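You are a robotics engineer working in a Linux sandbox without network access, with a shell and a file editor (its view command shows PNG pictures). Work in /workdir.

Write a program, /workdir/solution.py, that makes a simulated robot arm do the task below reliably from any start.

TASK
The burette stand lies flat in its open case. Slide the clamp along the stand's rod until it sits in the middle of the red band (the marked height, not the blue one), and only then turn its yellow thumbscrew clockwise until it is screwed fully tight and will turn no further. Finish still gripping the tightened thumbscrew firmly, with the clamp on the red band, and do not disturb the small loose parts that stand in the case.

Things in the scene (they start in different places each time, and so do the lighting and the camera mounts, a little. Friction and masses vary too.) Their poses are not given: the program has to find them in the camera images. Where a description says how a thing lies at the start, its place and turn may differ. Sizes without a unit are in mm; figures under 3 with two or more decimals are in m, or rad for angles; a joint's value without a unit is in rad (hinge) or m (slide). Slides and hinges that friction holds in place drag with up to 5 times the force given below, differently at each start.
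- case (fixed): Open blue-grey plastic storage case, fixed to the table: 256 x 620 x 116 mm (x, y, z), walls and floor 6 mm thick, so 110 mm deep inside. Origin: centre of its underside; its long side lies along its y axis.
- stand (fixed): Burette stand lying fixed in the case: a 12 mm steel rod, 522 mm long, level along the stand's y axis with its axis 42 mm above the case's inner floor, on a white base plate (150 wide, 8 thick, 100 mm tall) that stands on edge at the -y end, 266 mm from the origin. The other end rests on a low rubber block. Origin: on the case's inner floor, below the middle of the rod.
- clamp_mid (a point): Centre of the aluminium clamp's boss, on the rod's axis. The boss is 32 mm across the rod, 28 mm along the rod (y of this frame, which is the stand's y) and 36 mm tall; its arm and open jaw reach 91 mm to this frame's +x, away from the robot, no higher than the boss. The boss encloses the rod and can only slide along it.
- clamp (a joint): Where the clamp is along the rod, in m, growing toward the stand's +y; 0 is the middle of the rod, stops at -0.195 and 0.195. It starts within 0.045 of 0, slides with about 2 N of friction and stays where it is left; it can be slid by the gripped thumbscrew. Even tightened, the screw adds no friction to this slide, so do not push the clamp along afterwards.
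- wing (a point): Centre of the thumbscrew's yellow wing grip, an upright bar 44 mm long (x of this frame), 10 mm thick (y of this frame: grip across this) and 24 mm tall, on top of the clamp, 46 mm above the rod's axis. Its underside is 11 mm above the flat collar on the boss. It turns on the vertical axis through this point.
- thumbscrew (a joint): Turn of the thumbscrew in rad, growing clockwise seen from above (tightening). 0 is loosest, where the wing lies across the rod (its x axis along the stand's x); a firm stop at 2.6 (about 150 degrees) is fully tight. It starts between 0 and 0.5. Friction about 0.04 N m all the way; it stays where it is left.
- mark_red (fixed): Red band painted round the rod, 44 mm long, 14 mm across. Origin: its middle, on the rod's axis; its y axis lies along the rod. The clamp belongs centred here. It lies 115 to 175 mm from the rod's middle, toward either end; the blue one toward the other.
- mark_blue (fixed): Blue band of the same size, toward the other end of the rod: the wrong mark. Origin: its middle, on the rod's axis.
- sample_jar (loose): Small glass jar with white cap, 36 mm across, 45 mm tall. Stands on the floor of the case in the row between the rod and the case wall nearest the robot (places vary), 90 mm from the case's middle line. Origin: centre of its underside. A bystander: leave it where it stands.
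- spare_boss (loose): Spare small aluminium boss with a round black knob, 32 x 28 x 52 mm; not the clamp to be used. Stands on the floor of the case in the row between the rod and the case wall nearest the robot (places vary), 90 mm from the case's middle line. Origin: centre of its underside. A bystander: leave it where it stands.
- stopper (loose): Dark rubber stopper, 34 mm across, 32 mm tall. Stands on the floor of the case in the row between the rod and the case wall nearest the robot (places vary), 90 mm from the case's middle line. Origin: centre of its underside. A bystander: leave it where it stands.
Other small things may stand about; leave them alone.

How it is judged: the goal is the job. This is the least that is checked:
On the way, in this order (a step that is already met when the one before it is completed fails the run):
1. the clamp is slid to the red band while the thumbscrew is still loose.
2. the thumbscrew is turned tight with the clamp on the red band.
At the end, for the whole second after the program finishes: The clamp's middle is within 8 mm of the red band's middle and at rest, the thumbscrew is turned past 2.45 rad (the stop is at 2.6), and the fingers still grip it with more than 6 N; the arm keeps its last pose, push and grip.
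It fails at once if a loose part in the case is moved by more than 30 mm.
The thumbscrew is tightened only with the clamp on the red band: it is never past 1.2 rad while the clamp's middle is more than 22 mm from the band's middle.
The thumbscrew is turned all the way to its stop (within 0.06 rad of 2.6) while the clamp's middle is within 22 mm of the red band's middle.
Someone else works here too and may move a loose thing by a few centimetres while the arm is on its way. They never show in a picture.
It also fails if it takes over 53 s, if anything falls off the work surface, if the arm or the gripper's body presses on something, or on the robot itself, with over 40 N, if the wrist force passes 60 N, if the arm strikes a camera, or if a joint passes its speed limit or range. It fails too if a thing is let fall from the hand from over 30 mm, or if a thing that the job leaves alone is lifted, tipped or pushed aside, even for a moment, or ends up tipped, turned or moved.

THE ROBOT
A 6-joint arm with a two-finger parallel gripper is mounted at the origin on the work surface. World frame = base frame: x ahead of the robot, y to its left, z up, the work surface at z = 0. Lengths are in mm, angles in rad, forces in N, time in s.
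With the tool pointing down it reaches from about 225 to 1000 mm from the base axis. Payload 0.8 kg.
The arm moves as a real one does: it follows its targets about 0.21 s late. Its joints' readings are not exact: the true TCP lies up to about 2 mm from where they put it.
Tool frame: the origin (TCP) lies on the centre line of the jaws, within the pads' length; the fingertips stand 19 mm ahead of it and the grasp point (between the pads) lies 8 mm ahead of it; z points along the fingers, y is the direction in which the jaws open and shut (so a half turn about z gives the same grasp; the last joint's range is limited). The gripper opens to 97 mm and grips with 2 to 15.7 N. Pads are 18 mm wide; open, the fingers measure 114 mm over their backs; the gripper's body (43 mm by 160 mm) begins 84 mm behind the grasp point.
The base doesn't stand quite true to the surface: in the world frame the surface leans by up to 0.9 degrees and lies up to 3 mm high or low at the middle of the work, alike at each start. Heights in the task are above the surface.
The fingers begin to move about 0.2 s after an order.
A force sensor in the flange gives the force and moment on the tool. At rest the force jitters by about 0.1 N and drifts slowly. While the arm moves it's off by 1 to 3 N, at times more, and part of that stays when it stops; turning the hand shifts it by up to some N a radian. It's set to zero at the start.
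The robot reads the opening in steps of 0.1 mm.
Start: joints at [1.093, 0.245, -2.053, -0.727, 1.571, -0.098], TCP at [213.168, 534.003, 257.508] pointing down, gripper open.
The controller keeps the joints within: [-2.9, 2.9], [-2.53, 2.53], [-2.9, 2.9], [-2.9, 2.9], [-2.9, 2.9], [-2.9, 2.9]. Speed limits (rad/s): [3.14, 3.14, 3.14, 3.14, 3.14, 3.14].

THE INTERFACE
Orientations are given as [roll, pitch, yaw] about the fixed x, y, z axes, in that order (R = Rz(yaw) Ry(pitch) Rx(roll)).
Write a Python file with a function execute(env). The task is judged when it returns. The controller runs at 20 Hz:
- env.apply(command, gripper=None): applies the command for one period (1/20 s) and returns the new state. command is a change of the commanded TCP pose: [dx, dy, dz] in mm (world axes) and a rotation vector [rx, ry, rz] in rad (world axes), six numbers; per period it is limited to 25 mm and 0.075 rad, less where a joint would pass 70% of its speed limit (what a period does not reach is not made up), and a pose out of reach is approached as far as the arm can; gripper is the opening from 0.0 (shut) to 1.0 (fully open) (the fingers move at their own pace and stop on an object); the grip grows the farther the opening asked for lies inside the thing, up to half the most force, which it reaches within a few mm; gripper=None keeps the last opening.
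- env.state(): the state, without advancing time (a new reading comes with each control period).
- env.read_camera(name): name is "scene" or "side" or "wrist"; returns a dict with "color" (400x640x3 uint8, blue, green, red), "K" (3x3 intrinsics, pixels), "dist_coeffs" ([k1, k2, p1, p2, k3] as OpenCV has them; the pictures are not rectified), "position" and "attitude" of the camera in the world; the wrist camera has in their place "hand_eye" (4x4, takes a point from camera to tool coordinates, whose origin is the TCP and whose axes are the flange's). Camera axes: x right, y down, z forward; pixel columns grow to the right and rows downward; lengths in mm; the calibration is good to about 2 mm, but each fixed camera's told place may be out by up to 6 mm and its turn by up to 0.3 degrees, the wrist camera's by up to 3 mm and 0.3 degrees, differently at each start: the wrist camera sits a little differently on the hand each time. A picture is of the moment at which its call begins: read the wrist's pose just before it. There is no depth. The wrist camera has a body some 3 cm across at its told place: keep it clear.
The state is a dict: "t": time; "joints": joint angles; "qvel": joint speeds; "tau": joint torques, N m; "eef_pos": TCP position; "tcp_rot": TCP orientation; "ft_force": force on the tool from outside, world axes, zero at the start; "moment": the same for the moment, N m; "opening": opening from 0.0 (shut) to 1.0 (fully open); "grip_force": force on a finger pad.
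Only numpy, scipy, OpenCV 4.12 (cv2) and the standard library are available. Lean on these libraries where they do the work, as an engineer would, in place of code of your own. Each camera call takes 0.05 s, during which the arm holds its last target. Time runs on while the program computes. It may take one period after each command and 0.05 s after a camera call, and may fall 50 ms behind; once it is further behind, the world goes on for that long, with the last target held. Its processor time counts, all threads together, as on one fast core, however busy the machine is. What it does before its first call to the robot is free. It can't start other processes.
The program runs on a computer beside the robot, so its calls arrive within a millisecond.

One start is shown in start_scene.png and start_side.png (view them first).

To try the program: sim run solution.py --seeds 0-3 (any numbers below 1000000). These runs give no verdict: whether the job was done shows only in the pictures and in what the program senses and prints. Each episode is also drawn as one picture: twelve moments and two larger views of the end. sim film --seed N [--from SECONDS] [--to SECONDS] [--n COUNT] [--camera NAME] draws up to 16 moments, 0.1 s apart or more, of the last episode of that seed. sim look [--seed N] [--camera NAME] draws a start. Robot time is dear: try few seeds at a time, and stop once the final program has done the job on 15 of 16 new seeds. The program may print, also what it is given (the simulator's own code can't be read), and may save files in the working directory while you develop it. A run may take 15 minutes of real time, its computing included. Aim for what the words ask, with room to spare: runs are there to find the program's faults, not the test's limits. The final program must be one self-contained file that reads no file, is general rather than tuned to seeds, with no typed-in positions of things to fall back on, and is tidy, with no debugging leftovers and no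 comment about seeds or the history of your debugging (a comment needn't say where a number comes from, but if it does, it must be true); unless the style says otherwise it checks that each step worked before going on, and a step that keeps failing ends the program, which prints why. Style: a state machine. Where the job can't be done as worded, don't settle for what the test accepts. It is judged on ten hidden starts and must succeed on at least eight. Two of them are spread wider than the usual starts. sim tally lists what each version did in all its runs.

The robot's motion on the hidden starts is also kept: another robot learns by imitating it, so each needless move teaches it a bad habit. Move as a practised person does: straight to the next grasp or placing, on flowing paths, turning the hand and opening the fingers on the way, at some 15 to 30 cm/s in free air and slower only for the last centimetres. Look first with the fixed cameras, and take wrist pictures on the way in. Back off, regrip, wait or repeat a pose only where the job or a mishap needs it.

View /workdir/start_scene.png

View /workdir/start_side.png

```bash
cd /workdir; ls -la; sim --help; sim run --help; sim look --help; nproc; python3 -c "import cv2,scipy,numpy;print(cv2.__version__,scipy.__version__,numpy.__version__)"
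```

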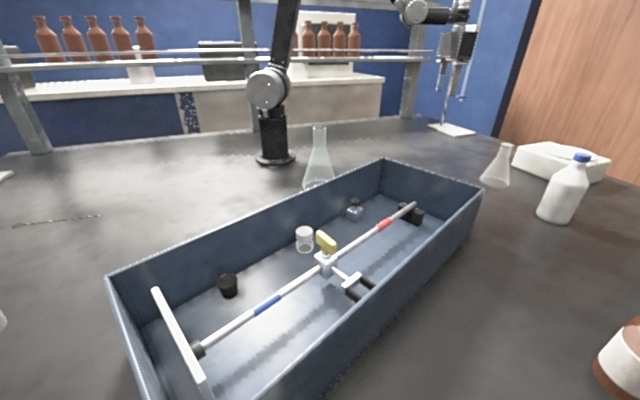

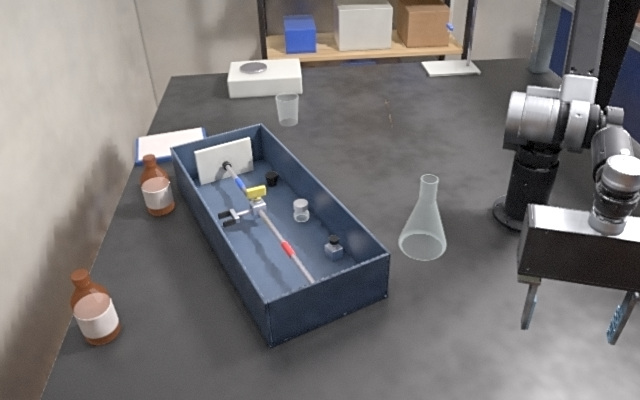

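```text
total 668
drwxr-xr-x  3 agent agent   4096 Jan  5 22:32 .
drwxr-xr-x 23 root  root    4096 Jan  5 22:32 ..
drwxr-xr-x  2 agent agent   4096 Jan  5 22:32 pics
-rw-r--r--  1 agent agent 341620 Jan  1  1970 start_scene.png
-rw-r--r--  1 agent agent 326113 Jan  1  1970 start_side.png
usage: sim [-h] {run,look,film,tally} ...

positional arguments:
  {run,look,film,tally}

options:
  -h, --help            show this help message and exit
usage: sim run [-h] [--seeds SEEDS] [--film] program

positional arguments:
  program

options:
  -h, --help     show this help message and exit
  --seeds SEEDS
  --film
usage: sim look [-h] [--seed SEED] [--camera CAMERA]

options:
  -h, --help       show this help message and exit
  --seed SEED
  --camera CAMERA
4
4.12.0 1.16.1 2.3.5
```

```bash
cd /workdir; mkdir -p data; cat > probe.py <<'E'
import pickle, numpy as np, time, os
def execute(env):
    s=env.state()
    d={n:env.read_camera(n) for n in ("scene","side","wrist")}
    d['state']=s
    np.set_printoptions(precision=3,suppress=True)
    print(s)
    for n in ("scene","side","wrist"):
        print(n,{k:v for k,v in d[n].items() if k!='color'})
    pickle.dump(d,open('data/start_%d.pkl'%(int(abs(d['scene']['position'][0])*1000)),'wb'))
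E
time sim run probe.py --seeds 0-5; ls data pics
```

```text
seed 0: ran (1.45 s)
  peaks (forces smoothed over 0.04 s; joint_speed as a share of its limit): {'wrist_N': 0.01, 'joint_speed': 0.0}
  printed:
    {'t': 0.0, 'joints': array([ 1.093,  0.246, -2.053, -0.726,  1.571, -0.098]), 'qvel': array([ 0.   , -0.   , -0.001, -0.001, -0.001, -0.   ]), 'tau': array([  0.065, -18.351,   8.032,  -1.5  ,   0.003,   0.003]), 'eef_pos': array([212.954, 533.579, 256.729]), 'tcp_rot': array([-3.141,  0.002,  1.191]), 'ft_force': array([0., 0., 0.]), 'moment': array([-0.   , -0.001,  0.001]), 'grip_force': 0.0, 'opening': 0.9995443247721624}
    scene {'K': array([[265.409,   0.   , 321.561],
           [  0.   , 265.409, 201.596],
           [  0.   ,   0.   ,   1.   ]]), 'dist_coeffs': array([-0.026,  0.   ,  0.   ,  0.   ,  0.   ]), 'position': array([ 923.089, -174.32 ,  395.805]), 'attitude': array([-2.155,  0.002,  1.188])}
    side {'K': array([[512.571,   0.   , 326.172],
           [  0.   , 512.571, 198.439],
           [  0.   ,   0.   ,   1.   ]]), 'dist_coeffs': array([-0.074,  0.   ,  0.   ,  0.   ,  0.   ]), 'position': array([558.984, 933.996, 729.043]), 'attitude': array([-2.172, -0.014,  3.077])}
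    wrist {'K': array([[401.121,   0.   , 316.113],
           [  0.   , 401.121, 201.186],
           [  0.   ,   0.   ,   1.   ]]), 'dist_coeffs': array([0., 0., 0., 0., 0.]), 'hand_eye': array([[  -0.001,   -0.968,   -0.251,   66.909],
           [   1.   ,   -0.   ,   -0.001,  -14.446],
           [   0.001,   -0.251,    0.968, -133.256],
           [   0.   ,    0.   ,    0.   ,    1.   ]])}
seed 1: ran (1.45 s)
  peaks (forces smoothed over 0.04 s; joint_speed as a share of its limit): {'wrist_N': 0.01, 'joint_speed': 0.0}
  printed:
    {'t': 0.0, 'joints': array([ 1.093,  0.246, -2.053, -0.726,  1.571, -0.098]), 'qvel': array([-0.   ,  0.   , -0.001, -0.   ,  0.001,  0.001]), 'tau': array([  0.067, -18.361,   8.036,  -1.499,   0.011,   0.007]), 'eef_pos': array([212.951, 533.578, 256.724]), 'tcp_rot': array([-3.141,  0.002,  1.191]), 'ft_force': array([0., 0., 0.]), 'moment': array([0.014, 0.009, 0.005]), 'grip_force': 0.0, 'opening': 0.9995443247721624}
    scene {'K': array([[265.409,   0.   , 321.561],
           [  0.   , 265.409, 201.596],
           [  0.   ,   0.   ,   1.   ]]), 'dist_coeffs': array([-0.026,  0.   ,  0.   ,  0.   ,  0.   ]), 'position': array([ 925.971, -196.039,  357.609]), 'attitude': array([-2.092, -0.003,  1.134])}
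    side {'K': array([[512.571,   0.   , 326.172],
           [  0.   , 512.571, 198.439],
           [  0.   ,   0.   ,   1.   ]]), 'dist_coeffs': array([-0.074,  0.   ,  0.   ,  0.   ,  0.   ]), 'position': array([558.518, 948.44 , 743.345]), 'attitude': array([-2.18 ,  0.021,  3.049])}
    wrist {'K': array([[401.121,   0.   , 316.113],
           [  0.   , 401.121, 201.186],
           [  0.   ,   0.   ,   1.   ]]), 'dist_coeffs': array([0., 0., 0., 0., 0.]), 'hand_eye': array([[  -0.001,   -0.968,   -0.251,   66.909],
           [   1.   ,   -0.   ,   -0.001,  -14.447],
           [   0.001,   -0.251,    0.968, -133.254],
           [   0.   ,    0.   ,    0.   ,    1.   ]])}
seed 2: ran (1.45 s)
  peaks (forces smoothed over 0.04 s; joint_speed as a share of its limit): {'wrist_N': 0.01, 'joint_speed': 0.0}
  printed:
    {'t': 0.0, 'joints': array([ 1.093,  0.246, -2.053, -0.726,  1.571, -0.098]), 'qvel': array([-0.001, -0.   ,  0.   , -0.   ,  0.   , -0.001]), 'tau': array([  0.065, -18.368,   8.032,  -1.5  ,   0.004,  -0.005]), 'eef_pos': array([212.948, 533.579, 256.725]), 'tcp_rot': array([-3.141,  0.002,  1.191]), 'ft_force': array([0., 0., 0.]), 'moment': array([-0.   ,  0.002,  0.002]), 'grip_force': 0.0, 'opening': 0.9995443247721624}
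    scene {'K': array([[265.409,   0.   , 321.561],
           [  0.   , 265.409, 201.596],
           [  0.   ,   0.   ,   1.   ]]), 'dist_coeffs': array([-0.026,  0.   ,  0.   ,  0.   ,  0.   ]), 'position': array([ 942.43 , -168.277,  381.57 ]), 'attitude': array([-2.143,  0.026,  1.216])}
    side {'K': array([[512.571,   0.   , 326.172],
           [  0.   , 512.571, 198.439],
           [  0.   ,   0.   ,   1.   ]]), 'dist_coeffs': array([-0.074,  0.   ,  0.   ,  0.   ,  0.   ]), 'position': array([554.74 , 952.544, 765.061]), 'attitude': array([-2.188, -0.   ,  3.089])}
    wrist {'K': array([[401.121,   0.   , 316.113],
           [  0.   , 401.121, 201.186],
           [  0.   ,   0.   ,   1.   ]]), 'dist_coeffs': array([0., 0., 0., 0., 0.]), 'hand_eye': array([[  -0.001,   -0.968,   -0.251,   66.91 ],
           [   1.   ,   -0.   ,   -0.001,  -14.445],
           [   0.001,   -0.251,    0.968, -133.254],
           [   0.   ,    0.   ,    0.   ,    1.   ]])}
seed 3: ran (1.45 s)
  peaks (forces smoothed over 0.04 s; joint_speed as a share of its limit): {'wrist_N': 0.01, 'joint_speed': 0.0}
  printed:
    {'t': 0.0, 'joints': array([ 1.093,  0.246, -2.053, -0.726,  1.571, -0.098]), 'qvel': array([-0.001,  0.   , -0.   ,  0.   , -0.   , -0.001]), 'tau': array([  0.059, -18.379,   8.03 ,  -1.491,   0.007,  -0.001]), 'eef_pos': array([212.948, 533.577, 256.723]), 'tcp_rot': array([-3.141,  0.002,  1.191]), 'ft_force': array([0., 0., 0.]), 'moment': array([-0.011,  0.002,  0.008]), 'grip_force': 0.0, 'opening': 0.9995443247721624}
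    scene {'K': array([[265.409,   0.   , 321.561],
           [  0.   , 265.409, 201.596],
           [  0.   ,   0.   ,   1.   ]]), 'dist_coeffs': array([-0.026,  0.   ,  0.   ,  0.   ,  0.   ]), 'position': array([ 941.651, -183.707,  382.967]), 'attitude': array([-2.142,  0.013,  1.189])}
    side {'K': array([[512.571,   0.   , 326.172],
           [  0.   , 512.571, 198.439],
           [  0.   ,   0.   ,   1.   ]]), 'dist_coeffs': array([-0.074,  0.   ,  0.   ,  0.   ,  0.   ]), 'position': array([538.53 , 957.855, 729.5  ]), 'attitude': array([-2.145, -0.004,  3.077])}
    wrist {'K': array([[401.121,   0.   , 316.113],
           [  0.   , 401.121, 201.186],
           [  0.   ,   0.   ,   1.   ]]), 'dist_coeffs': array([0., 0., 0., 0., 0.]), 'hand_eye': array([[  -0.001,   -0.968,   -0.251,   66.91 ],
           [   1.   ,   -0.   ,   -0.001,  -14.445],
           [   0.001,   -0.251,    0.968, -133.255],
           [   0.   ,    0.   ,    0.   ,    1.   ]])}
seed 4: ran (1.45 s)
  peaks (forces smoothed over 0.04 s; joint_speed as a share of its limit): {'wrist_N': 0.01, 'joint_speed': 0.0}
  printed:
    {'t': 0.0, 'joints': array([ 1.093,  0.246, -2.053, -0.726,  1.571, -0.098]), 'qvel': array([-0.   ,  0.   , -0.   , -0.001, -0.001,  0.   ]), 'tau': array([  0.064, -18.374,   8.03 ,  -1.497,  -0.003,  -0.004]), 'eef_pos': array([212.949, 533.578, 256.724]), 'tcp_rot': array([-3.141,  0.002,  1.191]), 'ft_force': array([0., 0., 0.]), 'moment': array([ 0.002, -0.004,  0.017]), 'grip_force': 0.0, 'opening': 0.9995443247721624}
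    scene {'K': array([[265.409,   0.   , 321.561],
           [  0.   , 265.409, 201.596],
           [  0.   ,   0.   ,   1.   ]]), 'dist_coeffs': array([-0.026,  0.   ,  0.   ,  0.   ,  0.   ]), 'position': array([ 939.223, -158.627,  382.401]), 'attitude': array([-2.1  ,  0.016,  1.196])}
    side {'K': array([[512.571,   0.   , 326.172],
           [  0.   , 512.571, 198.439],
           [  0.   ,   0.   ,   1.   ]]), 'dist_coeffs': array([-0.074,  0.   ,  0.   ,  0.   ,  0.   ]), 'position': array([574.117, 921.414, 758.141]), 'attitude': array([-2.187, -0.003,  3.029])}
    wrist {'K': array([[401.121,   0.   , 316.113],
           [  0.   , 401.121, 201.186],
           [  0.   ,   0.   ,   1.   ]]), 'dist_coeffs': array([0., 0., 0., 0., 0.]), 'hand_eye': array([[  -0.001,   -0.968,   -0.251,   66.909],
           [   1.   ,   -0.   ,   -0.001,  -14.449],
           [   0.001,   -0.251,    0.968, -133.254],
           [   0.   ,    0.   ,    0.   ,    1.   ]])}
seed 5: ran (1.45 s)
  peaks (forces smoothed over 0.04 s; joint_speed as a share of its limit): {'wrist_N': 0.01, 'joint_speed': 0.0}
  printed:
    {'t': 0.0, 'joints': array([ 1.093,  0.246, -2.053, -0.726,  1.571, -0.098]), 'qvel': array([-0.   ,  0.001, -0.001, -0.001, -0.   , -0.   ]), 'tau': array([  0.065, -18.388,   8.023,  -1.493,  -0.005,   0.004]), 'eef_pos': array([212.949, 533.579, 256.728]), 'tcp_rot': array([-3.141,  0.002,  1.191]), 'ft_force': array([0., 0., 0.]), 'moment': array([-0.016, -0.006, -0.001]), 'grip_force': 0.0, 'opening': 0.9995443247721624}
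    scene {'K': array([[265.409,   0.   , 321.561],
           [  0.   , 265.409, 201.596],
           [  0.   ,   0.   ,   1.   ]]), 'dist_coeffs': array([-0.026,  0.   ,  0.   ,  0.   ,  0.   ]), 'position': array([ 929.453, -186.637,  381.791]), 'attitude': array([-2.125, -0.011,  1.17 ])}
    side {'K': array([[512.571,   0.   , 326.172],
           [  0.   , 512.571, 198.439],
           [  0.   ,   0.   ,   1.   ]]), 'dist_coeffs': array([-0.074,  0.   ,  0.   ,  0.   ,  0.   ]), 'position': array([541.53 , 945.172, 748.777]), 'attitude': array([-2.166,  0.025,  3.06 ])}
    wrist {'K': array([[401.121,   0.   , 316.113],
           [  0.   , 401.121, 201.186],
           [  0.   ,   0.   ,   1.   ]]), 'dist_coeffs': array([0., 0., 0., 0., 0.]), 'hand_eye': array([[  -0.001,   -0.968,   -0.251,   66.91 ],
           [   1.   ,   -0.   ,   -0.001,  -14.444],
           [   0.001,   -0.251,    0.968, -133.255],
           [   0.   ,    0.   ,    0.   ,    1.   ]])}
6 run
data:
start_923088.pkl
start_925971.pkl
start_929453.pkl
start_939223.pkl
start_941651.pkl
start_942430.pkl

pics:

real	0m6.464s
user	0m0.026s
sys	0m0.004s
```

```bash
cd /workdir; python3 -c "
import pickle,glob,cv2,numpy as np
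rows=[]
for f in sorted(glob.glob('data/start_*.pkl')):
    d=pickle.load(open(f,'rb')); rows.append(np.hstack([d[n]['color'] for n in ('scene','side','wrist')]))
cv2.imwrite('m1.png',np.vstack(rows[:3]));cv2.imwrite('m2.png',np.vstack(rows[3:]))
"; sim look --seed 7; sim tally
```

View /workdir/m1.png

View /workdir/m2.png

```text
picture: /workdir/pics/look_1.png
version 1, probe.py: 6 runs, on seeds 0-5; peak wrist force 0 N, highest fall 0 mm, largest shift of a thing to be left alone 0 mm
The program as it stands hasn't run.
```

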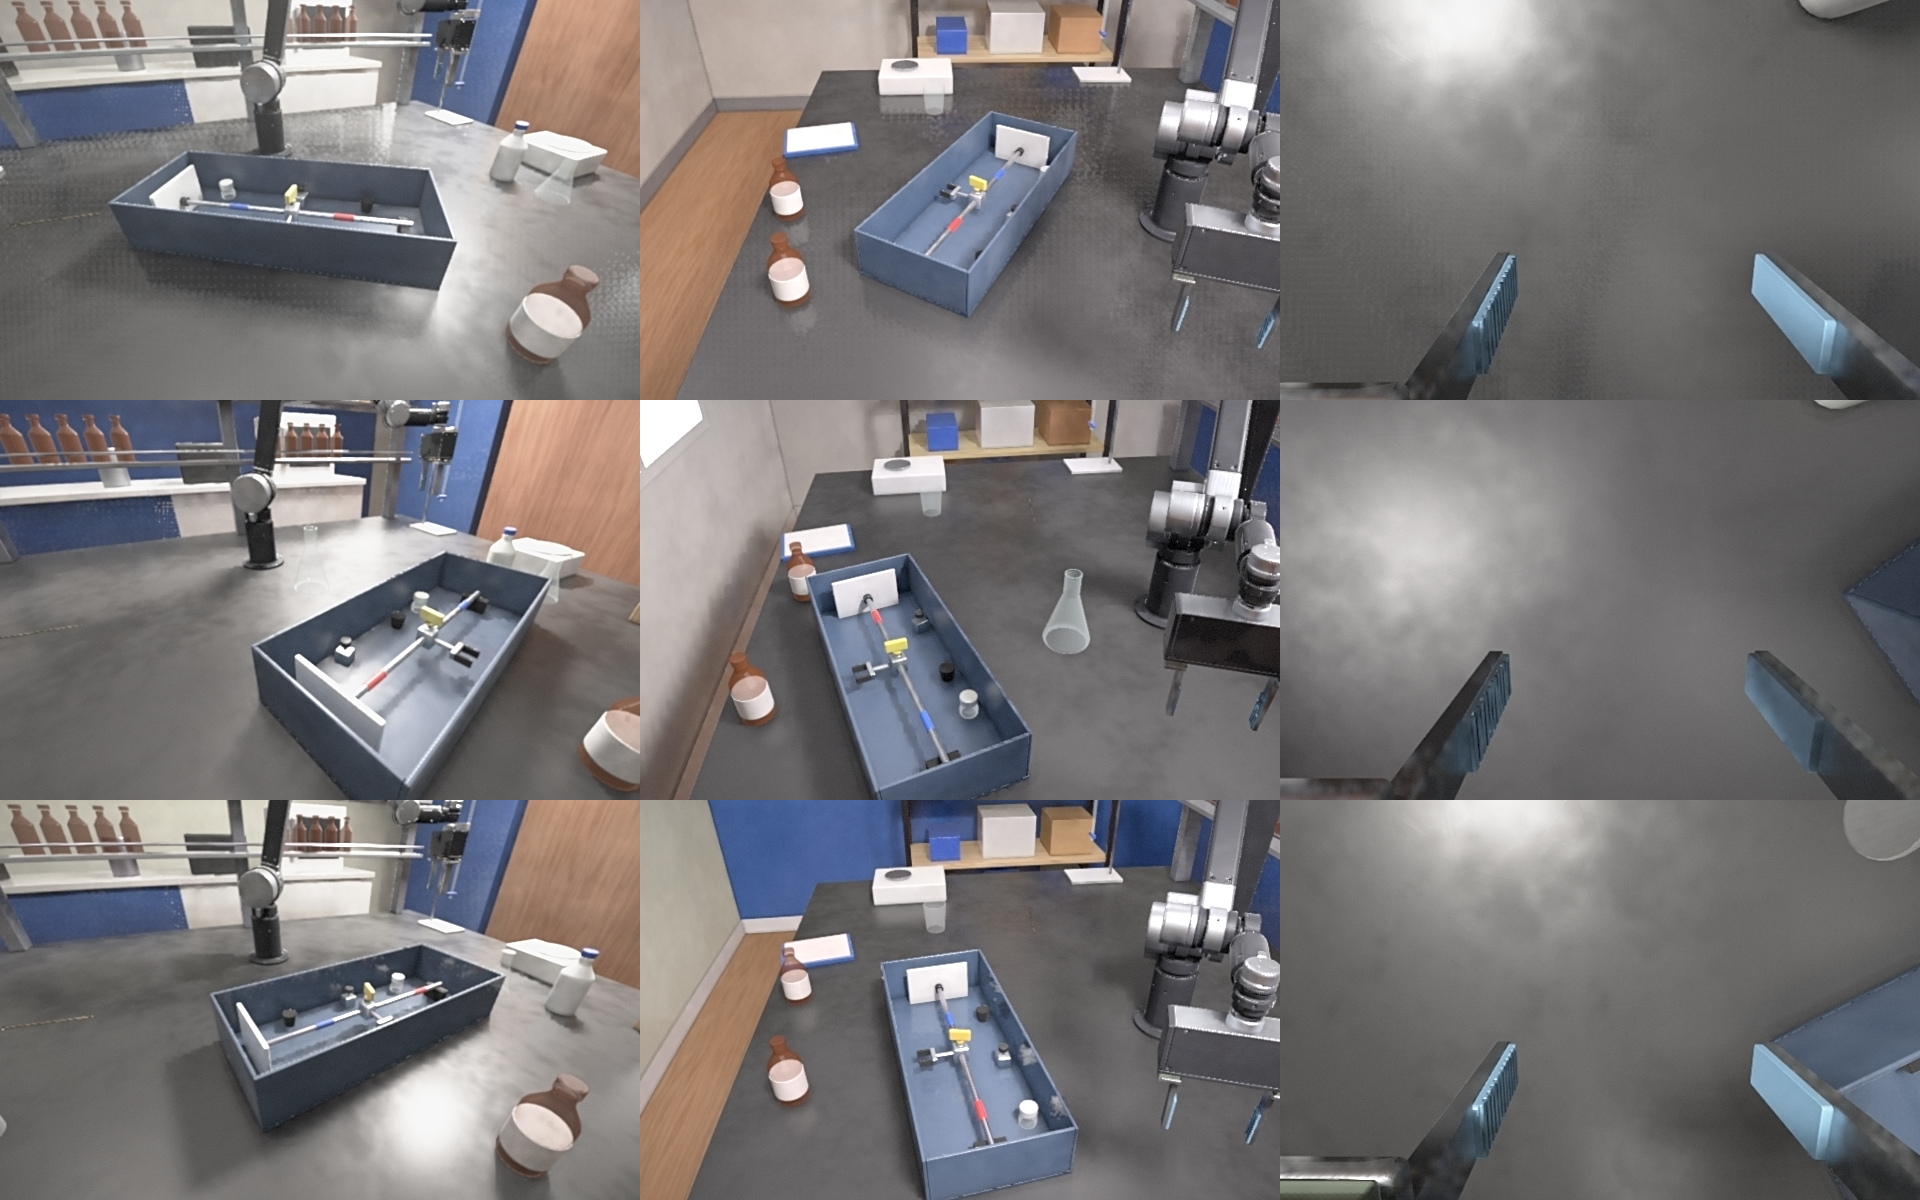

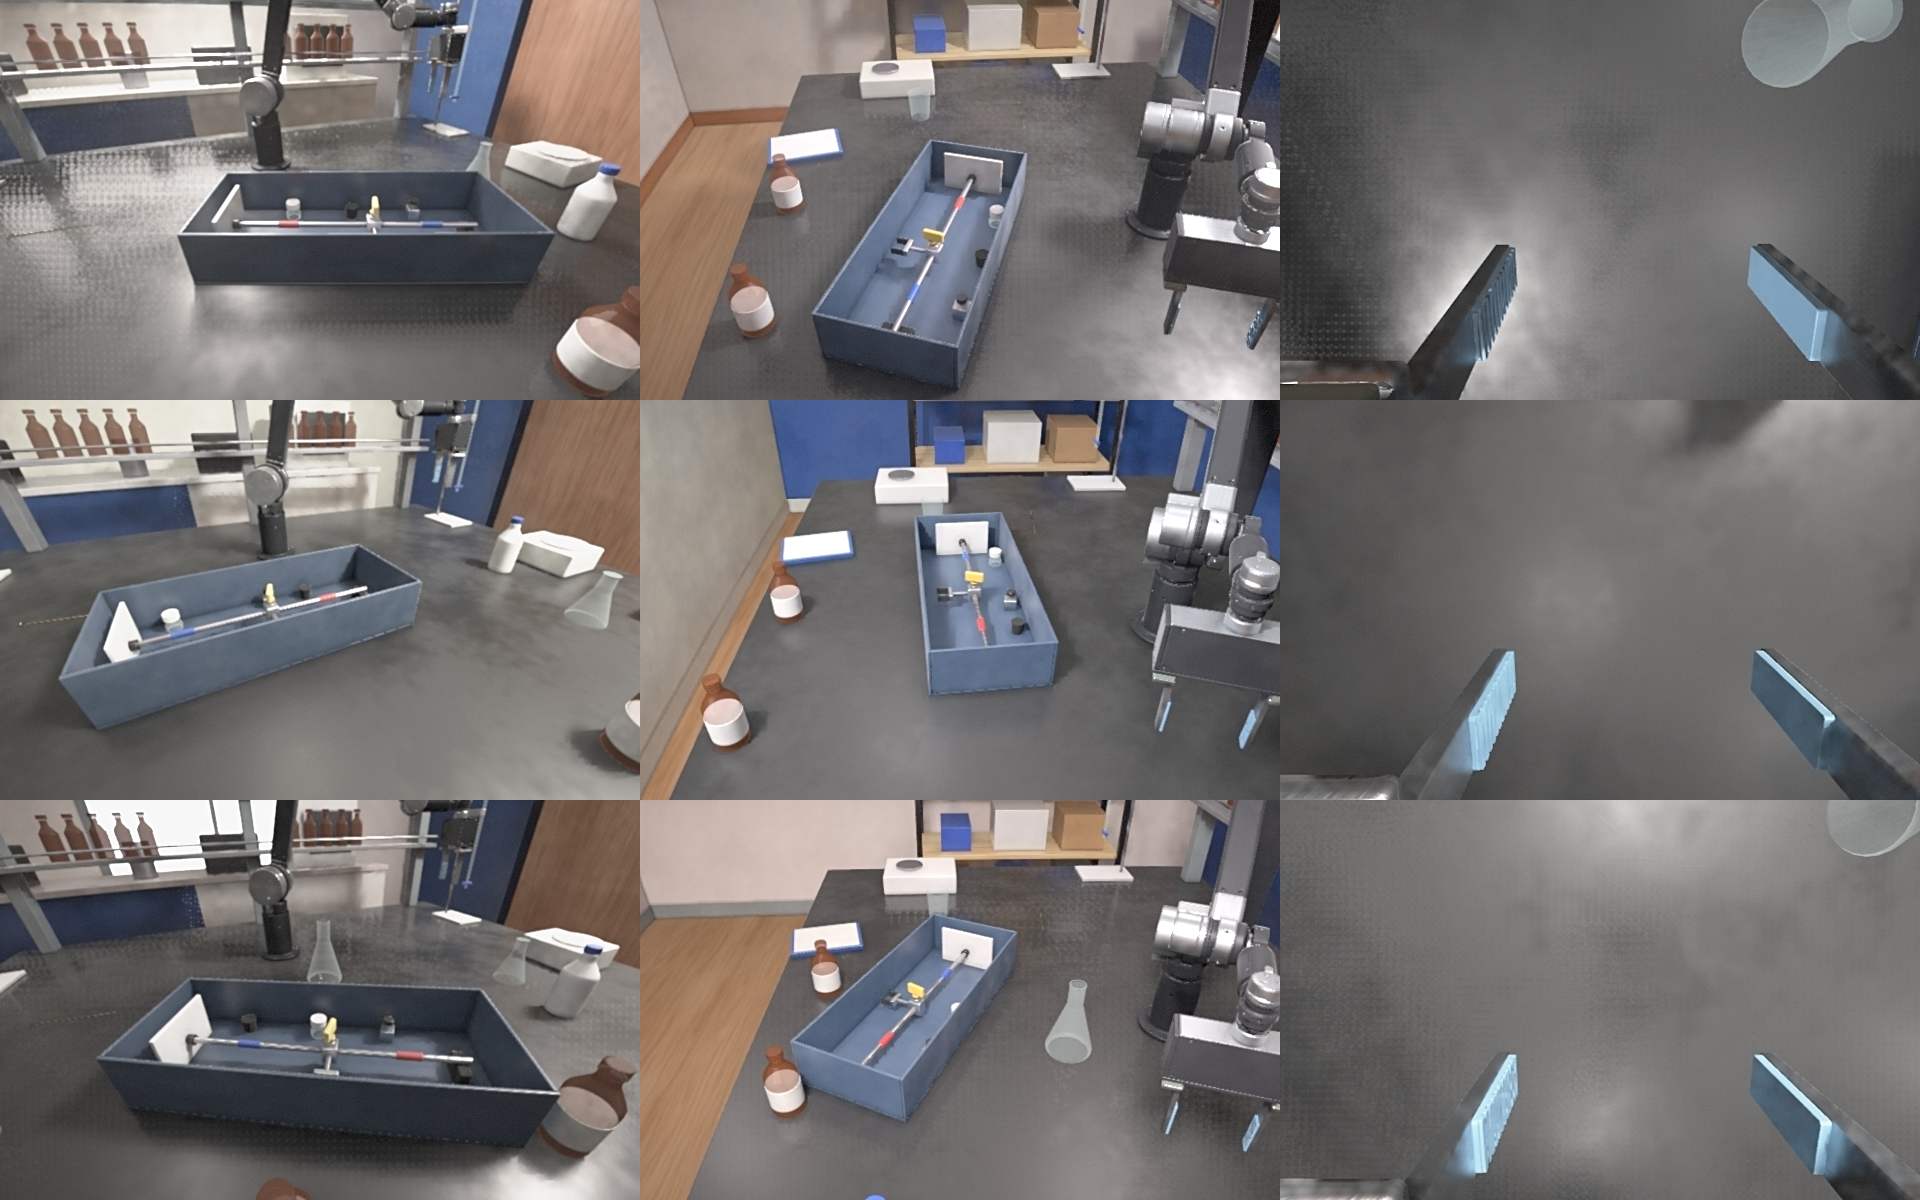

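```bash
cd /workdir; cat > a1.py <<'E'
import pickle,glob,cv2,numpy as np
from scipy.spatial.transform import Rotation as R
np.set_printoptions(precision=1,suppress=True)
rows=[]
for f in sorted(glob.glob('data/start_*.pkl')):
    d=pickle.load(open(f,'rb')); w=d['wrist']; T=np.linalg.inv(w['hand_eye'])
    im=cv2.resize(w['color'],None,fx=3,fy=3,interpolation=cv2.INTER_CUBIC)
    for sy in(-1,1):
        P=np.array([[9,48.5*sy,19],[-9,48.5*sy,19],[-9,48.5*sy,-19],[9,48.5*sy,-19]])
        c=P@T[:3,:3].T+T[:3,3]; uv=(c/c[:,2:])@w['K'].T
        cv2.polylines(im,[np.int32((uv[:,:2]+.5)*3)],True,(0,0,255),1)
    rows.append(np.hstack([im[700:1170,500:780],im[700:1170,1370:1720]]))
    print(f)
    for n in('scene','side'):
        c=d[n];h=cv2.cvtColor(c['color'],cv2.COLOR_BGR2HSV);H,S,V=[h[...,i].astype(int) for i in range(3)]
        for nm,m,z in(('Y',(H>=18)&(H<=36)&(S>70)&(V>80),94),('R',((H<=6)|(H>=170))&(S>90)&(V>80),48),('B',(H>=105)&(H<=120)&(S>140)&(V>110),48)):
            k,l,st,ce=cv2.connectedComponentsWithStats(m.astype(np.uint8))
            for i in range(1,k):
                if st[i,4]<12: continue
                u=cv2.undistortPoints(ce[i].reshape(1,1,2),c['K'],c['dist_coeffs']).ravel()
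                r=R.from_euler('xyz',c['attitude']).apply([*u,1]);p=c['position']+r*(z-c['position'][2])/r[2]
                if 200<p[0]<900 and abs(p[1])<450 and r[2]<0: print('  ',n,nm,st[i,4],p,np.median(h[l==i],axis=0))
cv2.imwrite('m1.png',np.vstack([np.hstack(rows[:3]),np.hstack(rows[3:])]))
E
python3 a1.py
```

View /workdir/m1.png

```text
data/start_923088.pkl
   scene Y 29 [460.8 -60.8  94. ] [ 26.  76. 224.]
   scene R 42 [513.1  41.1  48. ] [178.  102.  153.5]
   side Y 140 [460.5 -46.8  94. ] [ 25.  112.5 222. ]
   side R 88 [517.   41.3  48. ] [178. 119. 229.]
data/start_925971.pkl
   scene Y 162 [647.3 154.   94. ] [ 27.  88. 162.]
   scene R 80 [695.9   6.2  48. ] [  0.  108.  188.5]
   side Y 222 [639.3 167.9  94. ] [ 27.  113.5 223. ]
   side R 54 [691.9   0.4  48. ] [178. 114. 229.]
   side B 39 [591.  324.3  48. ] [111. 144. 202.]
data/start_929453.pkl
   scene Y 51 [509.6 105.3  94. ] [ 22.  87. 166.]
   scene R 14 [485.9 285.9  48. ] [178.   99.5 136.5]
   side Y 205 [504.5 115.6  94. ] [ 23. 116. 246.]
   side R 134 [480.1 281.1  48. ] [178.  123.  230.5]
data/start_939223.pkl
   scene Y 21 [555.1 103.6  94. ] [ 22.  85. 164.]
   scene R 47 [470.8 -58.7  48. ] [177. 101. 129.]
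   side Y 161 [548.4 116.1  94. ] [ 21. 110. 149.]
   side R 45 [477.9 -61.4  48. ] [178. 103. 237.]
data/start_941651.pkl
   scene Y 15 [ 466.8 -117.    94. ] [ 23.  78. 192.]
   side Y 150 [ 447.8 -113.2   94. ] [ 23.  113.5 251. ]
   side R 62 [441.1  13.7  48. ] [178.  113.5 229.5]
data/start_942430.pkl
   scene Y 127 [616.6 -41.2  94. ] [ 23.  78. 231.]
   scene R 127 [677.4  83.1  48. ] [  0. 110. 153.]
   side Y 159 [619.6 -27.3  94. ] [ 23. 108. 252.]
   side R 104 [682.7  86.9  48. ] [178. 121. 225.]
```

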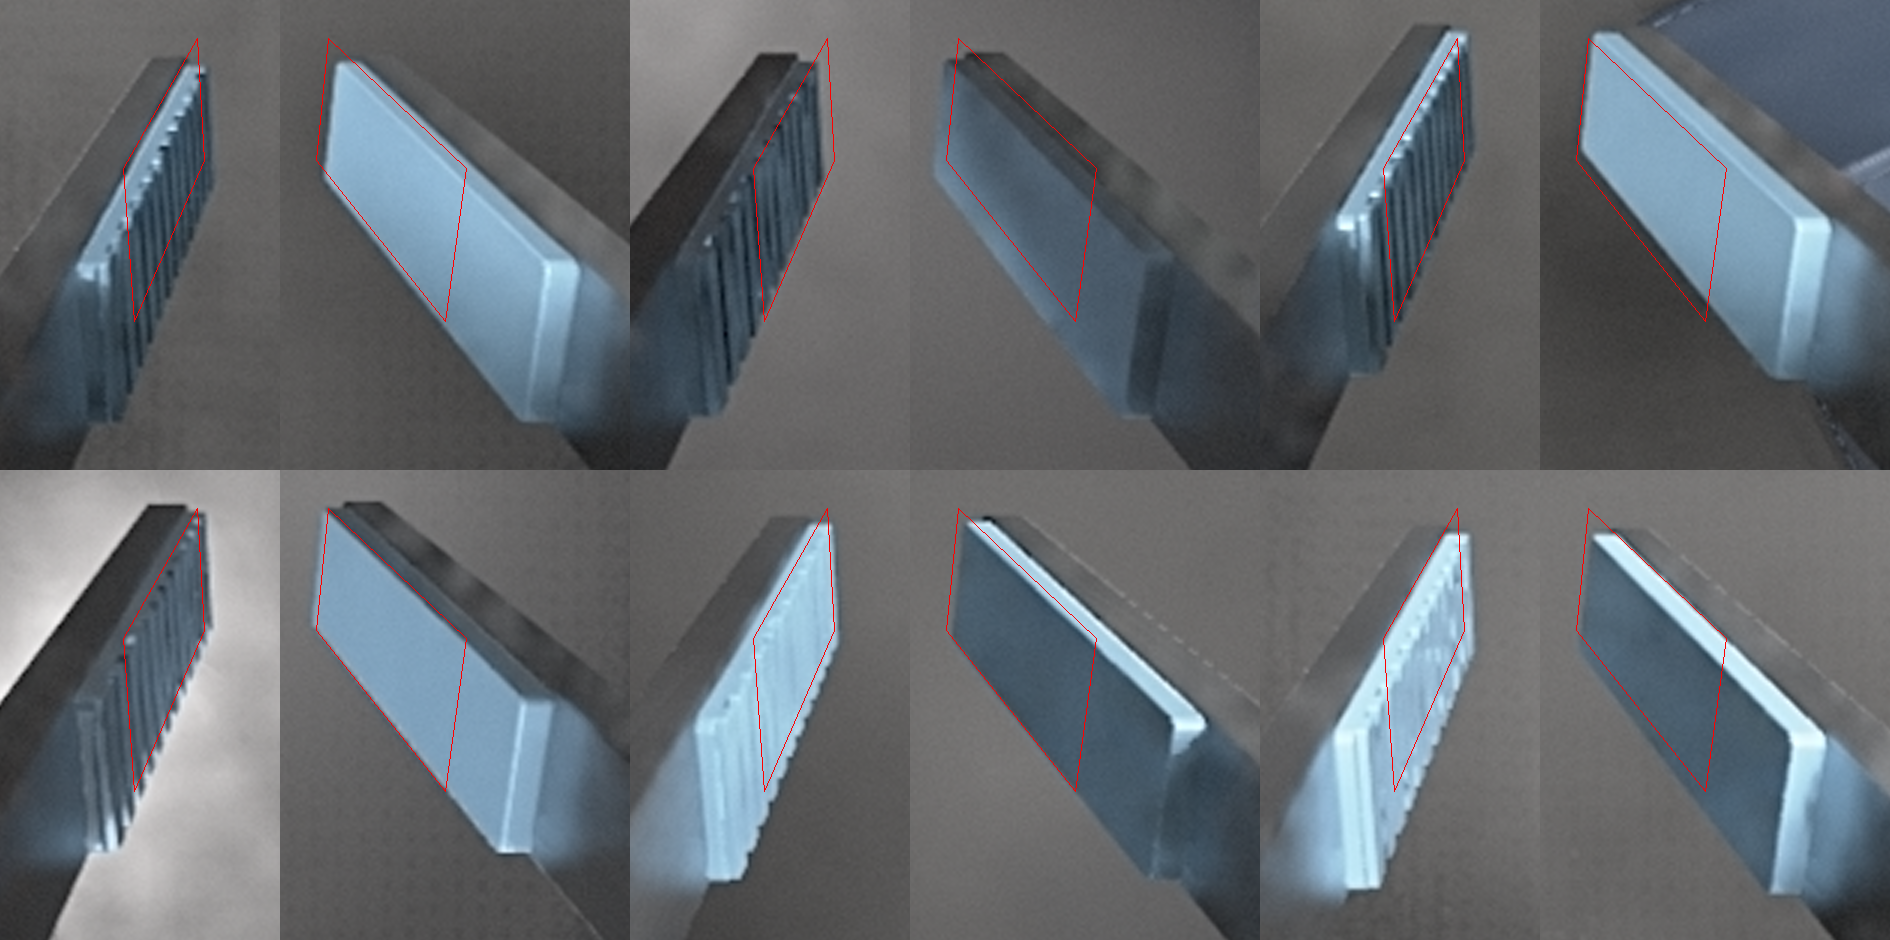

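```bash
cd /workdir; cat > exp1.py <<'E'
import pickle, numpy as np, cv2
from scipy.spatial.transform import Rotation as Rot
from scipy.optimize import least_squares
np.set_printoptions(precision=2,suppress=True,linewidth=200)
def blobs(c,kind):
    h=cv2.cvtColor(c['color'],cv2.COLOR_BGR2HSV)
    m=cv2.inRange(h,(17,60,70),(36,255,255)) if kind=='Y' else cv2.inRange(h,(170,75,70),(180,255,255))|cv2.inRange(h,(0,75,70),(4,255,255))
    out=[]
    for k in cv2.findContours(m,cv2.RETR_EXTERNAL,cv2.CHAIN_APPROX_SIMPLE)[0]:
        if cv2.contourArea(k)>10: out.append((cv2.contourArea(k),cv2.undistortPoints(cv2.convexHull(k).astype(float),c['K'],c['dist_coeffs'])[:,0]))
    return [o[1] for o in sorted(out,key=lambda o:-o[0])]
def hit(u,R,p,z):
    r=R@np.r_[(u.max(0)+u.min(0))/2,1];return p+r*(z-p[2])/r[2]
BOX=np.array([[x,y,z] for x in(-22,22) for y in(-5,5) for z in(-12,12)],float)
A=np.arange(24)*np.pi/12;D=np.array([np.cos(A),np.sin(A)])
def execute(env):
    log=[];pics=[]
    s=env.state();c0=env.read_camera('scene');c=env.read_camera('side');R=Rot.from_euler('xyz',c['attitude']).as_matrix()
    ok=lambda p:300<p[0]<800 and abs(p[1])<400
    wing=[p for p in(hit(u,R,c['position'],94) for u in blobs(c,'Y')) if ok(p)][0]
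    red=[p for p in(hit(u,R,c['position'],48) for u in blobs(c,'R')) if ok(p)][0]
    d=red-wing;psi=np.arctan(-d[0]/d[1]);print(wing,red,psi)
    cmd=np.r_[s['eef_pos'],s['tcp_rot'][2]]
    def go(t,g=None,tag=''):
        nonlocal cmd
        e=t-cmd;st=env.apply([*e[:3],0,0,e[3]],g);cmd=t.copy();log.append((tag,cmd,st));return st
    def snap():
        st=env.state();w=env.read_camera('wrist');pics.append((st,w))
        Rt=Rot.from_euler('xyz',st['tcp_rot']).as_matrix();return w,Rt@w['hand_eye'][:3,:3],st['eef_pos']+Rt@w['hand_eye'][:3,3]
    def move(t,T,g=None,tag='',every=0):
        a=cmd.copy();n=int(T*20)
        for i in range(1,n+1):
            u=i/n;go(a+(t-a)*(3*u*u-2*u**3),g,tag)
            if every and i%every==0:snap()
    snap()
    move(np.r_[wing[:2],240,psi-.25],3,.45,'app',10)
    move(np.r_[wing[:2],145,psi-.25],1,.45,'down',4);move(cmd,.5)
    w,R,p=snap();u=blobs(w,'Y')[0]
    def res(x):
        q=(Rot.from_euler('z',x[3]).apply(BOX)+x[:3]-p)@R
        return np.r_[400*((q[:,:2]/q[:,2:]@D).max(0)-(u@D).max(0))-.5,(x[2]-94)/2]
    f=least_squares(res,np.r_[wing,psi-.25]);x=f.x;print(x,f.fun.std())
    move(np.r_[x[:2],135,x[3]],.5);move(np.r_[x[:2],x[2]+5,x[3]],.8,None,'in',4);move(cmd,.4);snap()
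    move(cmd,1.3,0.,'grip');snap()
    for k in range(2):
        b=cmd.copy();e=np.array([np.cos(psi),np.sin(psi),0,0])*(2,-2)[k]
        move(b+e,.4,None,'stiff');move(cmd,.5,None,'stiff')
    move(cmd+np.r_[d[:2],0,0],2,None,'slide',10);move(cmd,.5,None,'rest');snap()
    th=psi-x[3];print('th',th)
    move(cmd+np.r_[0,0,0,-(2.6-th-.1)],3,None,'turn',10)
    move(cmd+np.r_[0,0,0,-.3],2,None,'stop');move(cmd,1,None,'end');snap()
    pickle.dump((log,pics,c0,c),open('data/e1_%d.pkl'%int(c0['position'][0]*1000),'wb'))
    for i,(tag,cm,st) in enumerate(log):
        if i%3==0 and i>75:
            F=Rot.from_euler('z',-psi).apply(st['ft_force'])
            print(tag,round(st['t'],2),cm[:3]-st['eef_pos'],'yaw %.3f %.3f q6 %.2f'%(psi-cm[3],psi-st['tcp_rot'][2],st['joints'][5]),F,'Mz %.3f tau %.3f op %.1f g %.1f'%(st['moment'][2],st['tau'][5],st['opening']*97,st['grip_force']))
E
sim run exp1.py --seeds 3
```

```text
seed 3: ran (20.75 s)
  peaks (forces smoothed over 0.04 s; joint_speed as a share of its limit): {'wrist_N': 48.7, 'joint_speed': 0.33}
  printed:
    [ 448.96 -110.32   94.  ] [440.97  15.44  48.  ] 0.06343891467172677
    [ 443.39 -113.22   84.28   -0.32] 1.808619901004775
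    th 0.386494086962085
    down 4.6 [ -1.57  -0.   -13.91] yaw 0.250 0.250 q6 -0.18 [ 0.24 -2.02  0.13] Mz -0.012 tau 0.240 op 43.7 g 0.0
     4.8 [-0.55 -0.39 -3.62] yaw 0.250 0.250 q6 -0.18 [-0.15 -1.84 -1.12] Mz -0.014 tau 0.229 op 43.7 g 0.0
     4.95 [-0.48 -0.42 -1.66] yaw 0.250 0.250 q6 -0.18 [-0.69 -1.95 -0.36] Mz -0.014 tau 0.222 op 43.7 g 0.0
     5.1 [-0.45 -0.43 -1.29] yaw 0.250 0.250 q6 -0.18 [ 0.07 -2.26 -0.48] Mz -0.024 tau 0.231 op 43.7 g 0.0
     5.3 [-0.5  -0.55 -1.29] yaw 0.254 0.250 q6 -0.18 [-0.08 -1.92 -0.9 ] Mz -0.003 tau 0.233 op 43.7 g 0.0
     5.45 [-2.09 -1.22 -4.12] yaw 0.298 0.257 q6 -0.17 [ 0.62 -2.23 -0.12] Mz 0.001 tau 0.250 op 43.7 g 0.0
     5.6 [-3.17 -1.71 -6.08] yaw 0.357 0.289 q6 -0.14 [ 0.34 -2.32 -0.57] Mz -0.028 tau 0.236 op 43.7 g 0.0
     5.75 [-2.16 -1.38 -4.34] yaw 0.386 0.337 q6 -0.10 [ 0.5  -2.08  0.11] Mz -0.012 tau 0.236 op 43.7 g 0.0
    in 5.9 [-0.69 -0.69 -5.7 ] yaw 0.386 0.370 q6 -0.06 [-0.74 -1.85 -0.83] Mz -0.021 tau 0.224 op 43.7 g 0.0
    in 6.1 [ -0.4   -0.41 -10.79] yaw 0.386 0.384 q6 -0.05 [ 0.14 -2.4  -0.38] Mz -0.026 tau 0.242 op 43.7 g 0.0
    in 6.3 [ -0.38  -0.39 -12.85] yaw 0.386 0.386 q6 -0.05 [-0.06 -2.49 -0.08] Mz -0.014 tau 0.232 op 43.7 g 0.0
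    in 6.45 [ -0.32  -0.4  -15.05] yaw 0.386 0.386 q6 -0.05 [-0.16 -2.64 -0.13] Mz -0.023 tau 0.231 op 43.7 g 0.0
    in 6.65 [-0.08 -0.49 -9.27] yaw 0.386 0.386 q6 -0.05 [ 0.02 -1.56 -0.36] Mz -0.010 tau 0.227 op 43.7 g 0.0
     6.85 [-0.05 -0.5  -2.54] yaw 0.386 0.386 q6 -0.05 [-0.85 -2.34 -1.06] Mz -0.013 tau 0.232 op 43.7 g 0.0
     7.0 [-0.21 -0.44 -1.27] yaw 0.386 0.386 q6 -0.05 [-0.38 -2.54 -0.38] Mz -0.032 tau 0.225 op 43.7 g 0.0
     7.15 [-0.3  -0.41 -1.09] yaw 0.386 0.386 q6 -0.05 [-0.32 -2.63 -0.59] Mz -0.030 tau 0.214 op 43.7 g 0.0
    grip 7.35 [-0.27 -0.41 -0.93] yaw 0.386 0.386 q6 -0.05 [-0.7  -2.7  -0.61] Mz -0.020 tau 0.222 op 43.7 g 0.0
    grip 7.5 [-0.25 -0.43 -0.85] yaw 0.386 0.386 q6 -0.05 [-0.43 -2.73 -0.5 ] Mz -0.002 tau 0.220 op 34.4 g 0.0
    grip 7.65 [-0.6  -1.6  -0.78] yaw 0.386 0.386 q6 -0.05 [ 2.14  2.68 -0.37] Mz 0.002 tau 0.220 op 17.6 g 7.9
    grip 7.8 [-0.61 -1.59 -0.79] yaw 0.386 0.386 q6 -0.05 [ 2.18  2.67 -0.67] Mz -0.015 tau 0.221 op 17.6 g 7.9
    grip 7.95 [-0.6  -1.59 -0.79] yaw 0.386 0.386 q6 -0.05 [ 1.95  2.88 -0.58] Mz 0.006 tau 0.229 op 17.6 g 7.9
    grip 8.1 [-0.6  -1.6  -0.79] yaw 0.386 0.386 q6 -0.05 [ 2.3   2.87 -0.68] Mz 0.008 tau 0.231 op 17.6 g 7.9
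    grip 8.25 [-0.6  -1.59 -0.79] yaw 0.386 0.386 q6 -0.05 [ 2.32  2.97 -0.67] Mz 0.013 tau 0.223 op 17.6 g 7.9
    grip 8.4 [-0.6  -1.6  -0.79] yaw 0.386 0.386 q6 -0.05 [ 2.2   2.89 -0.48] Mz 0.001 tau 0.222 op 17.6 g 7.9
    stiff 8.6 [-0.52 -1.6  -0.79] yaw 0.386 0.386 q6 -0.05 [ 2.15  2.88 -0.54] Mz 0.016 tau 0.222 op 17.6 g 7.9
    stiff 8.75 [ 0.39 -1.53 -0.79] yaw 0.386 0.386 q6 -0.05 [ 2.29  2.78 -0.56] Mz 0.003 tau 0.245 op 17.6 g 7.9
    stiff 8.9 [ 1.3  -1.48 -0.79] yaw 0.386 0.387 q6 -0.05 [ 2.13  2.9  -0.71] Mz -0.011 tau 0.258 op 17.6 g 7.9
    stiff 9.05 [ 1.38 -1.47 -0.74] yaw 0.386 0.387 q6 -0.05 [1.66 3.49 1.13] Mz 0.021 tau 0.259 op 17.6 g 7.9
    stiff 9.2 [ 1.37 -1.46 -0.68] yaw 0.386 0.388 q6 -0.05 [1.16 3.35 3.87] Mz 0.017 tau 0.260 op 17.6 g 7.9
    stiff 9.35 [ 1.36 -1.47 -0.69] yaw 0.386 0.388 q6 -0.05 [0.9  3.59 4.28] Mz 0.020 tau 0.268 op 17.6 g 7.9
    stiff 9.5 [ 1.28 -1.47 -0.69] yaw 0.386 0.388 q6 -0.05 [1.09 3.41 4.29] Mz 0.026 tau 0.285 op 17.6 g 7.9
    stiff 9.65 [ 0.37 -1.53 -0.68] yaw 0.386 0.388 q6 -0.05 [1.13 3.36 4.  ] Mz 0.026 tau 0.252 op 17.6 g 7.9
    stiff 9.8 [-0.54 -1.59 -0.68] yaw 0.386 0.388 q6 -0.05 [1.12 3.37 4.2 ] Mz 0.020 tau 0.171 op 17.6 g 7.9
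    stiff 9.95 [-0.64 -1.59 -0.7 ] yaw 0.386 0.388 q6 -0.05 [0.74 3.55 3.89] Mz 0.019 tau 0.083 op 17.6 g 7.9
    stiff 10.1 [-0.65 -1.59 -0.7 ] yaw 0.386 0.388 q6 -0.05 [0.92 3.89 3.54] Mz 0.029 tau 0.050 op 17.6 g 7.9
    stiff 10.25 [-0.65 -1.58 -0.71] yaw 0.386 0.388 q6 -0.05 [0.28 3.87 3.19] Mz 0.032 tau 0.045 op 17.6 g 7.9
    slide 10.4 [-0.66 -1.35 -0.71] yaw 0.386 0.388 q6 -0.05 [0.39 3.77 3.36] Mz 0.022 tau 0.025 op 17.6 g 7.9
    slide 10.55 [-0.87  1.93 -0.7 ] yaw 0.386 0.388 q6 -0.05 [0.36 3.82 3.36] Mz 0.018 tau 0.166 op 17.6 g 7.9
    slide 10.7 [-1.22  8.48 -0.81] yaw 0.386 0.391 q6 -0.04 [ 3.29 -1.65 -1.59] Mz 0.010 tau 0.272 op 17.6 g 7.8
    slide 10.85 [-1.76 16.33 -0.92] yaw 0.386 0.395 q6 -0.03 [  5.05 -10.9   -7.5 ] Mz 0.015 tau 0.252 op 17.6 g 7.8
    slide 11.05 [-2.17 19.18 -0.63] yaw 0.386 0.396 q6 -0.01 [  1.08 -11.33   2.03] Mz 0.013 tau 0.263 op 17.6 g 7.8
    slide 11.2 [-2.66 23.3  -0.31] yaw 0.386 0.397 q6 0.01 [ -0.79 -10.66   9.15] Mz -0.023 tau 0.245 op 17.6 g 7.9
    slide 11.35 [-3.03 25.54 -0.08] yaw 0.386 0.398 q6 0.03 [ -2.48 -10.79  12.79] Mz -0.035 tau 0.221 op 17.6 g 7.9
    slide 11.55 [-3.08 22.69  0.02] yaw 0.386 0.397 q6 0.07 [ -1.16 -11.42  11.49] Mz -0.031 tau 0.221 op 17.6 g 7.9
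    slide 11.7 [-3.39 24.78  0.1 ] yaw 0.386 0.397 q6 0.09 [ -1.15 -11.57  10.5 ] Mz -0.033 tau 0.231 op 17.6 g 7.9
    slide 11.85 [-3.55 24.38  0.19] yaw 0.386 0.397 q6 0.12 [  0.48 -11.13   8.84] Mz -0.019 tau 0.225 op 17.6 g 7.9
    slide 12.05 [-3.42 18.63  0.3 ] yaw 0.386 0.397 q6 0.16 [  0.75 -11.53   8.16] Mz -0.020 tau 0.218 op 17.6 g 7.9
    slide 12.2 [-3.52 18.1   0.36] yaw 0.386 0.397 q6 0.18 [  0.87 -11.28   7.99] Mz -0.028 tau 0.221 op 17.6 g 7.8
    slide 12.35 [-3.45 15.32  0.42] yaw 0.386 0.396 q6 0.20 [  1.95 -10.94   7.28] Mz -0.012 tau 0.225 op 17.6 g 7.8
    slide 12.5 [-3.26 10.87  0.46] yaw 0.386 0.396 q6 0.21 [  2.47 -10.9    6.62] Mz -0.021 tau 0.232 op 17.6 g 7.8
    rest 12.7 [-3.07  6.93  0.49] yaw 0.386 0.396 q6 0.22 [  2.25 -10.89   6.18] Mz -0.025 tau 0.226 op 17.6 g 7.8
    rest 12.85 [-3.04  6.26  0.49] yaw 0.386 0.396 q6 0.22 [  2.31 -10.99   6.28] Mz -0.029 tau 0.227 op 17.6 g 7.8
    rest 13.0 [-3.03  6.1   0.49] yaw 0.386 0.396 q6 0.22 [  2.37 -10.74   6.15] Mz -0.026 tau 0.227 op 17.6 g 7.8
    turn 13.2 [-3.03  6.06  0.49] yaw 0.393 0.396 q6 0.22 [  2.28 -10.7    6.35] Mz -0.018 tau 0.230 op 17.6 g 7.8
    turn 13.35 [-3.04  6.04  0.49] yaw 0.428 0.403 q6 0.23 [  2.7  -10.83   6.24] Mz 0.029 tau 0.268 op 17.6 g 7.8
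    turn 13.5 [-3.    5.9   0.52] yaw 0.489 0.429 q6 0.26 [ 3.21 -9.48  5.27] Mz 0.104 tau 0.377 op 17.6 g 7.8
    turn 13.7 [-2.71  5.44  0.64] yaw 0.574 0.500 q6 0.33 [ 2.5  -8.53  5.13] Mz 0.095 tau 0.370 op 17.6 g 7.8
    turn 13.85 [-2.46  4.96  0.74] yaw 0.678 0.563 q6 0.39 [ 2.25 -8.5   4.5 ] Mz 0.106 tau 0.386 op 17.6 g 7.8
    turn 14.0 [-2.27  4.31  0.84] yaw 0.799 0.652 q6 0.48 [ 2.87 -6.02  4.2 ] Mz 0.199 tau 0.464 op 17.7 g 8.5
    turn 14.15 [-2.42  3.69  0.79] yaw 0.934 0.764 q6 0.59 [ 5.67 -5.55  1.74] Mz 0.193 tau 0.490 op 17.7 g 9.0
    turn 14.35 [-2.58  3.    0.73] yaw 1.080 0.914 q6 0.74 [ 8.99 -4.52 -0.07] Mz 0.234 tau 0.515 op 18.4 g 9.2
    turn 14.5 [-2.63  2.46  0.72] yaw 1.233 1.039 q6 0.87 [ 8.42 -2.65  0.3 ] Mz 0.233 tau 0.541 op 19.2 g 9.4
    turn 14.65 [-2.68  1.79  0.71] yaw 1.390 1.182 q6 1.01 [ 8.75 -2.26  0.69] Mz 0.248 tau 0.556 op 20.4 g 9.4
    turn 14.85 [-2.8   0.8   0.67] yaw 1.549 1.371 q6 1.20 [9.01 0.12 0.36] Mz 0.280 tau 0.576 op 22.2 g 9.4
    turn 15.0 [-2.76 -0.2   0.7 ] yaw 1.705 1.503 q6 1.34 [7.43 4.21 0.66] Mz 0.241 tau 0.550 op 24.0 g 7.9
    turn 15.15 [-2.84 -0.85  0.66] yaw 1.856 1.649 q6 1.48 [9.53 5.73 2.04] Mz 0.289 tau 0.593 op 25.9 g 8.6
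    turn 15.35 [-3.36 -1.18  0.38] yaw 1.998 1.843 q6 1.68 [16.41  5.58 -5.51] Mz 0.273 tau 0.576 op 28.1 g 9.5
    turn 15.5 [-3.72 -1.2   0.14] yaw 2.129 1.959 q6 1.79 [18.23  5.92 -4.66] Mz 0.321 tau 0.614 op 29.7 g 12.4
    turn 15.65 [-4.33 -1.22 -0.07] yaw 2.245 2.081 q6 1.91 [20.96  6.02 -5.73] Mz 0.373 tau 0.685 op 31.8 g 13.1
    turn 15.8 [-4.96 -1.32 -0.28] yaw 2.343 2.197 q6 2.03 [22.66  5.34 -9.96] Mz 0.441 tau 0.760 op 34.0 g 13.5
    turn 16.0 [-6.16 -1.34 -0.77] yaw 2.420 2.317 q6 2.15 [ 26.05   5.54 -13.11] Mz 0.534 tau 0.832 op 35.6 g 14.6
    turn 16.15 [-6.81 -1.46 -0.99] yaw 2.473 2.388 q6 2.22 [ 27.65   5.78 -16.36] Mz 0.601 tau 0.927 op 37.0 g 15.3
    turn 16.3 [-8.1  -1.18 -1.64] yaw 2.498 2.445 q6 2.28 [ 28.32   3.56 -12.35] Mz 0.614 tau 0.930 op 36.2 g 15.4
    stop 16.5 [-8.74 -1.42 -1.82] yaw 2.502 2.484 q6 2.32 [ 31.8    5.83 -19.11] Mz 0.715 tau 1.030 op 36.2 g 17.8
    stop 16.65 [-8.85 -1.42 -1.86] yaw 2.513 2.494 q6 2.33 [ 32.17   6.   -20.08] Mz 0.729 tau 1.059 op 36.6 g 18.1
    stop 16.8 [-8.96 -1.42 -1.89] yaw 2.531 2.505 q6 2.34 [ 32.93   5.86 -21.57] Mz 0.771 tau 1.080 op 37.0 g 18.4
    stop 16.95 [-9.12 -1.49 -1.94] yaw 2.556 2.520 q6 2.35 [ 33.54   6.56 -21.59] Mz 0.797 tau 1.124 op 37.6 g 18.8
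    stop 17.1 [-9.32 -1.52 -2.  ] yaw 2.585 2.542 q6 2.38 [ 35.49   6.06 -23.31] Mz 0.819 tau 1.156 op 38.1 g 19.4
    stop 17.25 [-9.52 -1.47 -2.07] yaw 2.617 2.569 q6 2.40 [ 36.32   5.22 -25.2 ] Mz 0.818 tau 1.194 op 38.9 g 19.8
    stop 17.4 [-9.82 -1.41 -2.18] yaw 2.650 2.599 q6 2.43 [ 36.17   4.83 -25.93] Mz 0.835 tau 1.190 op 39.4 g 20.0
    stop 17.55 [-10.36  -1.28  -2.41] yaw 2.683 2.632 q6 2.47 [ 37.07   3.49 -25.14] Mz 0.843 tau 1.191 op 39.7 g 20.8
    stop 17.7 [-10.75  -1.21  -2.55] yaw 2.715 2.665 q6 2.50 [ 39.19   3.22 -25.91] Mz 0.860 tau 1.214 op 40.3 g 21.1
    stop 17.85 [-11.33  -1.    -2.86] yaw 2.744 2.697 q6 2.53 [ 38.18   2.48 -23.95] Mz 0.873 tau 1.215 op 40.5 g 21.6
    stop 18.0 [-11.64  -0.91  -2.99] yaw 2.769 2.727 q6 2.56 [ 39.3    0.39 -24.58] Mz 0.870 tau 1.214 op 41.1 g 21.6
    stop 18.15 [-11.88  -0.57  -3.1 ] yaw 2.787 2.752 q6 2.59 [ 39.38  -1.62 -23.46] Mz 0.883 tau 1.213 op 41.6 g 20.1
    stop 18.3 [-11.64   0.2   -3.01] yaw 2.798 2.774 q6 2.61 [ 34.84  -3.1  -22.17] Mz 0.809 tau 1.103 op 42.9 g 14.1
    end 18.45 [-11.34   1.45  -2.93] yaw 2.800 2.788 q6 2.62 [ 28.04  -6.87 -17.94] Mz 0.689 tau 0.943 op 42.7 g 12.4
    end 18.6 [-11.27   1.7   -2.91] yaw 2.800 2.794 q6 2.63 [ 26.61  -7.4  -17.32] Mz 0.653 tau 0.927 op 42.7 g 11.5
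    end 18.75 [-11.25   1.77  -2.91] yaw 2.800 2.796 q6 2.63 [ 26.19  -7.57 -17.37] Mz 0.640 tau 0.912 op 42.7 g 11.2
    end 18.9 [-11.24   1.79  -2.9 ] yaw 2.800 2.797 q6 2.63 [ 26.17  -7.58 -17.07] Mz 0.645 tau 0.887 op 42.8 g 11.1
    end 19.05 [-11.23   1.8   -2.9 ] yaw 2.800 2.797 q6 2.63 [ 26.01  -7.43 -17.4 ] Mz 0.623 tau 0.904 op 42.8 g 11.1
    end 19.2 [-11.24   1.79  -2.9 ] yaw 2.800 2.797 q6 2.63 [ 26.23  -7.53 -17.49] Mz 0.642 tau 0.904 op 42.8 g 11.1
    end 19.35 [-11.24   1.79  -2.9 ] yaw 2.800 2.797 q6 2.63 [ 25.89  -7.48 -17.27] Mz 0.640 tau 0.898 op 42.8 g 11.1
seed 3 drawn, picture: /workdir/pics/film_7_3.png
1 run
```

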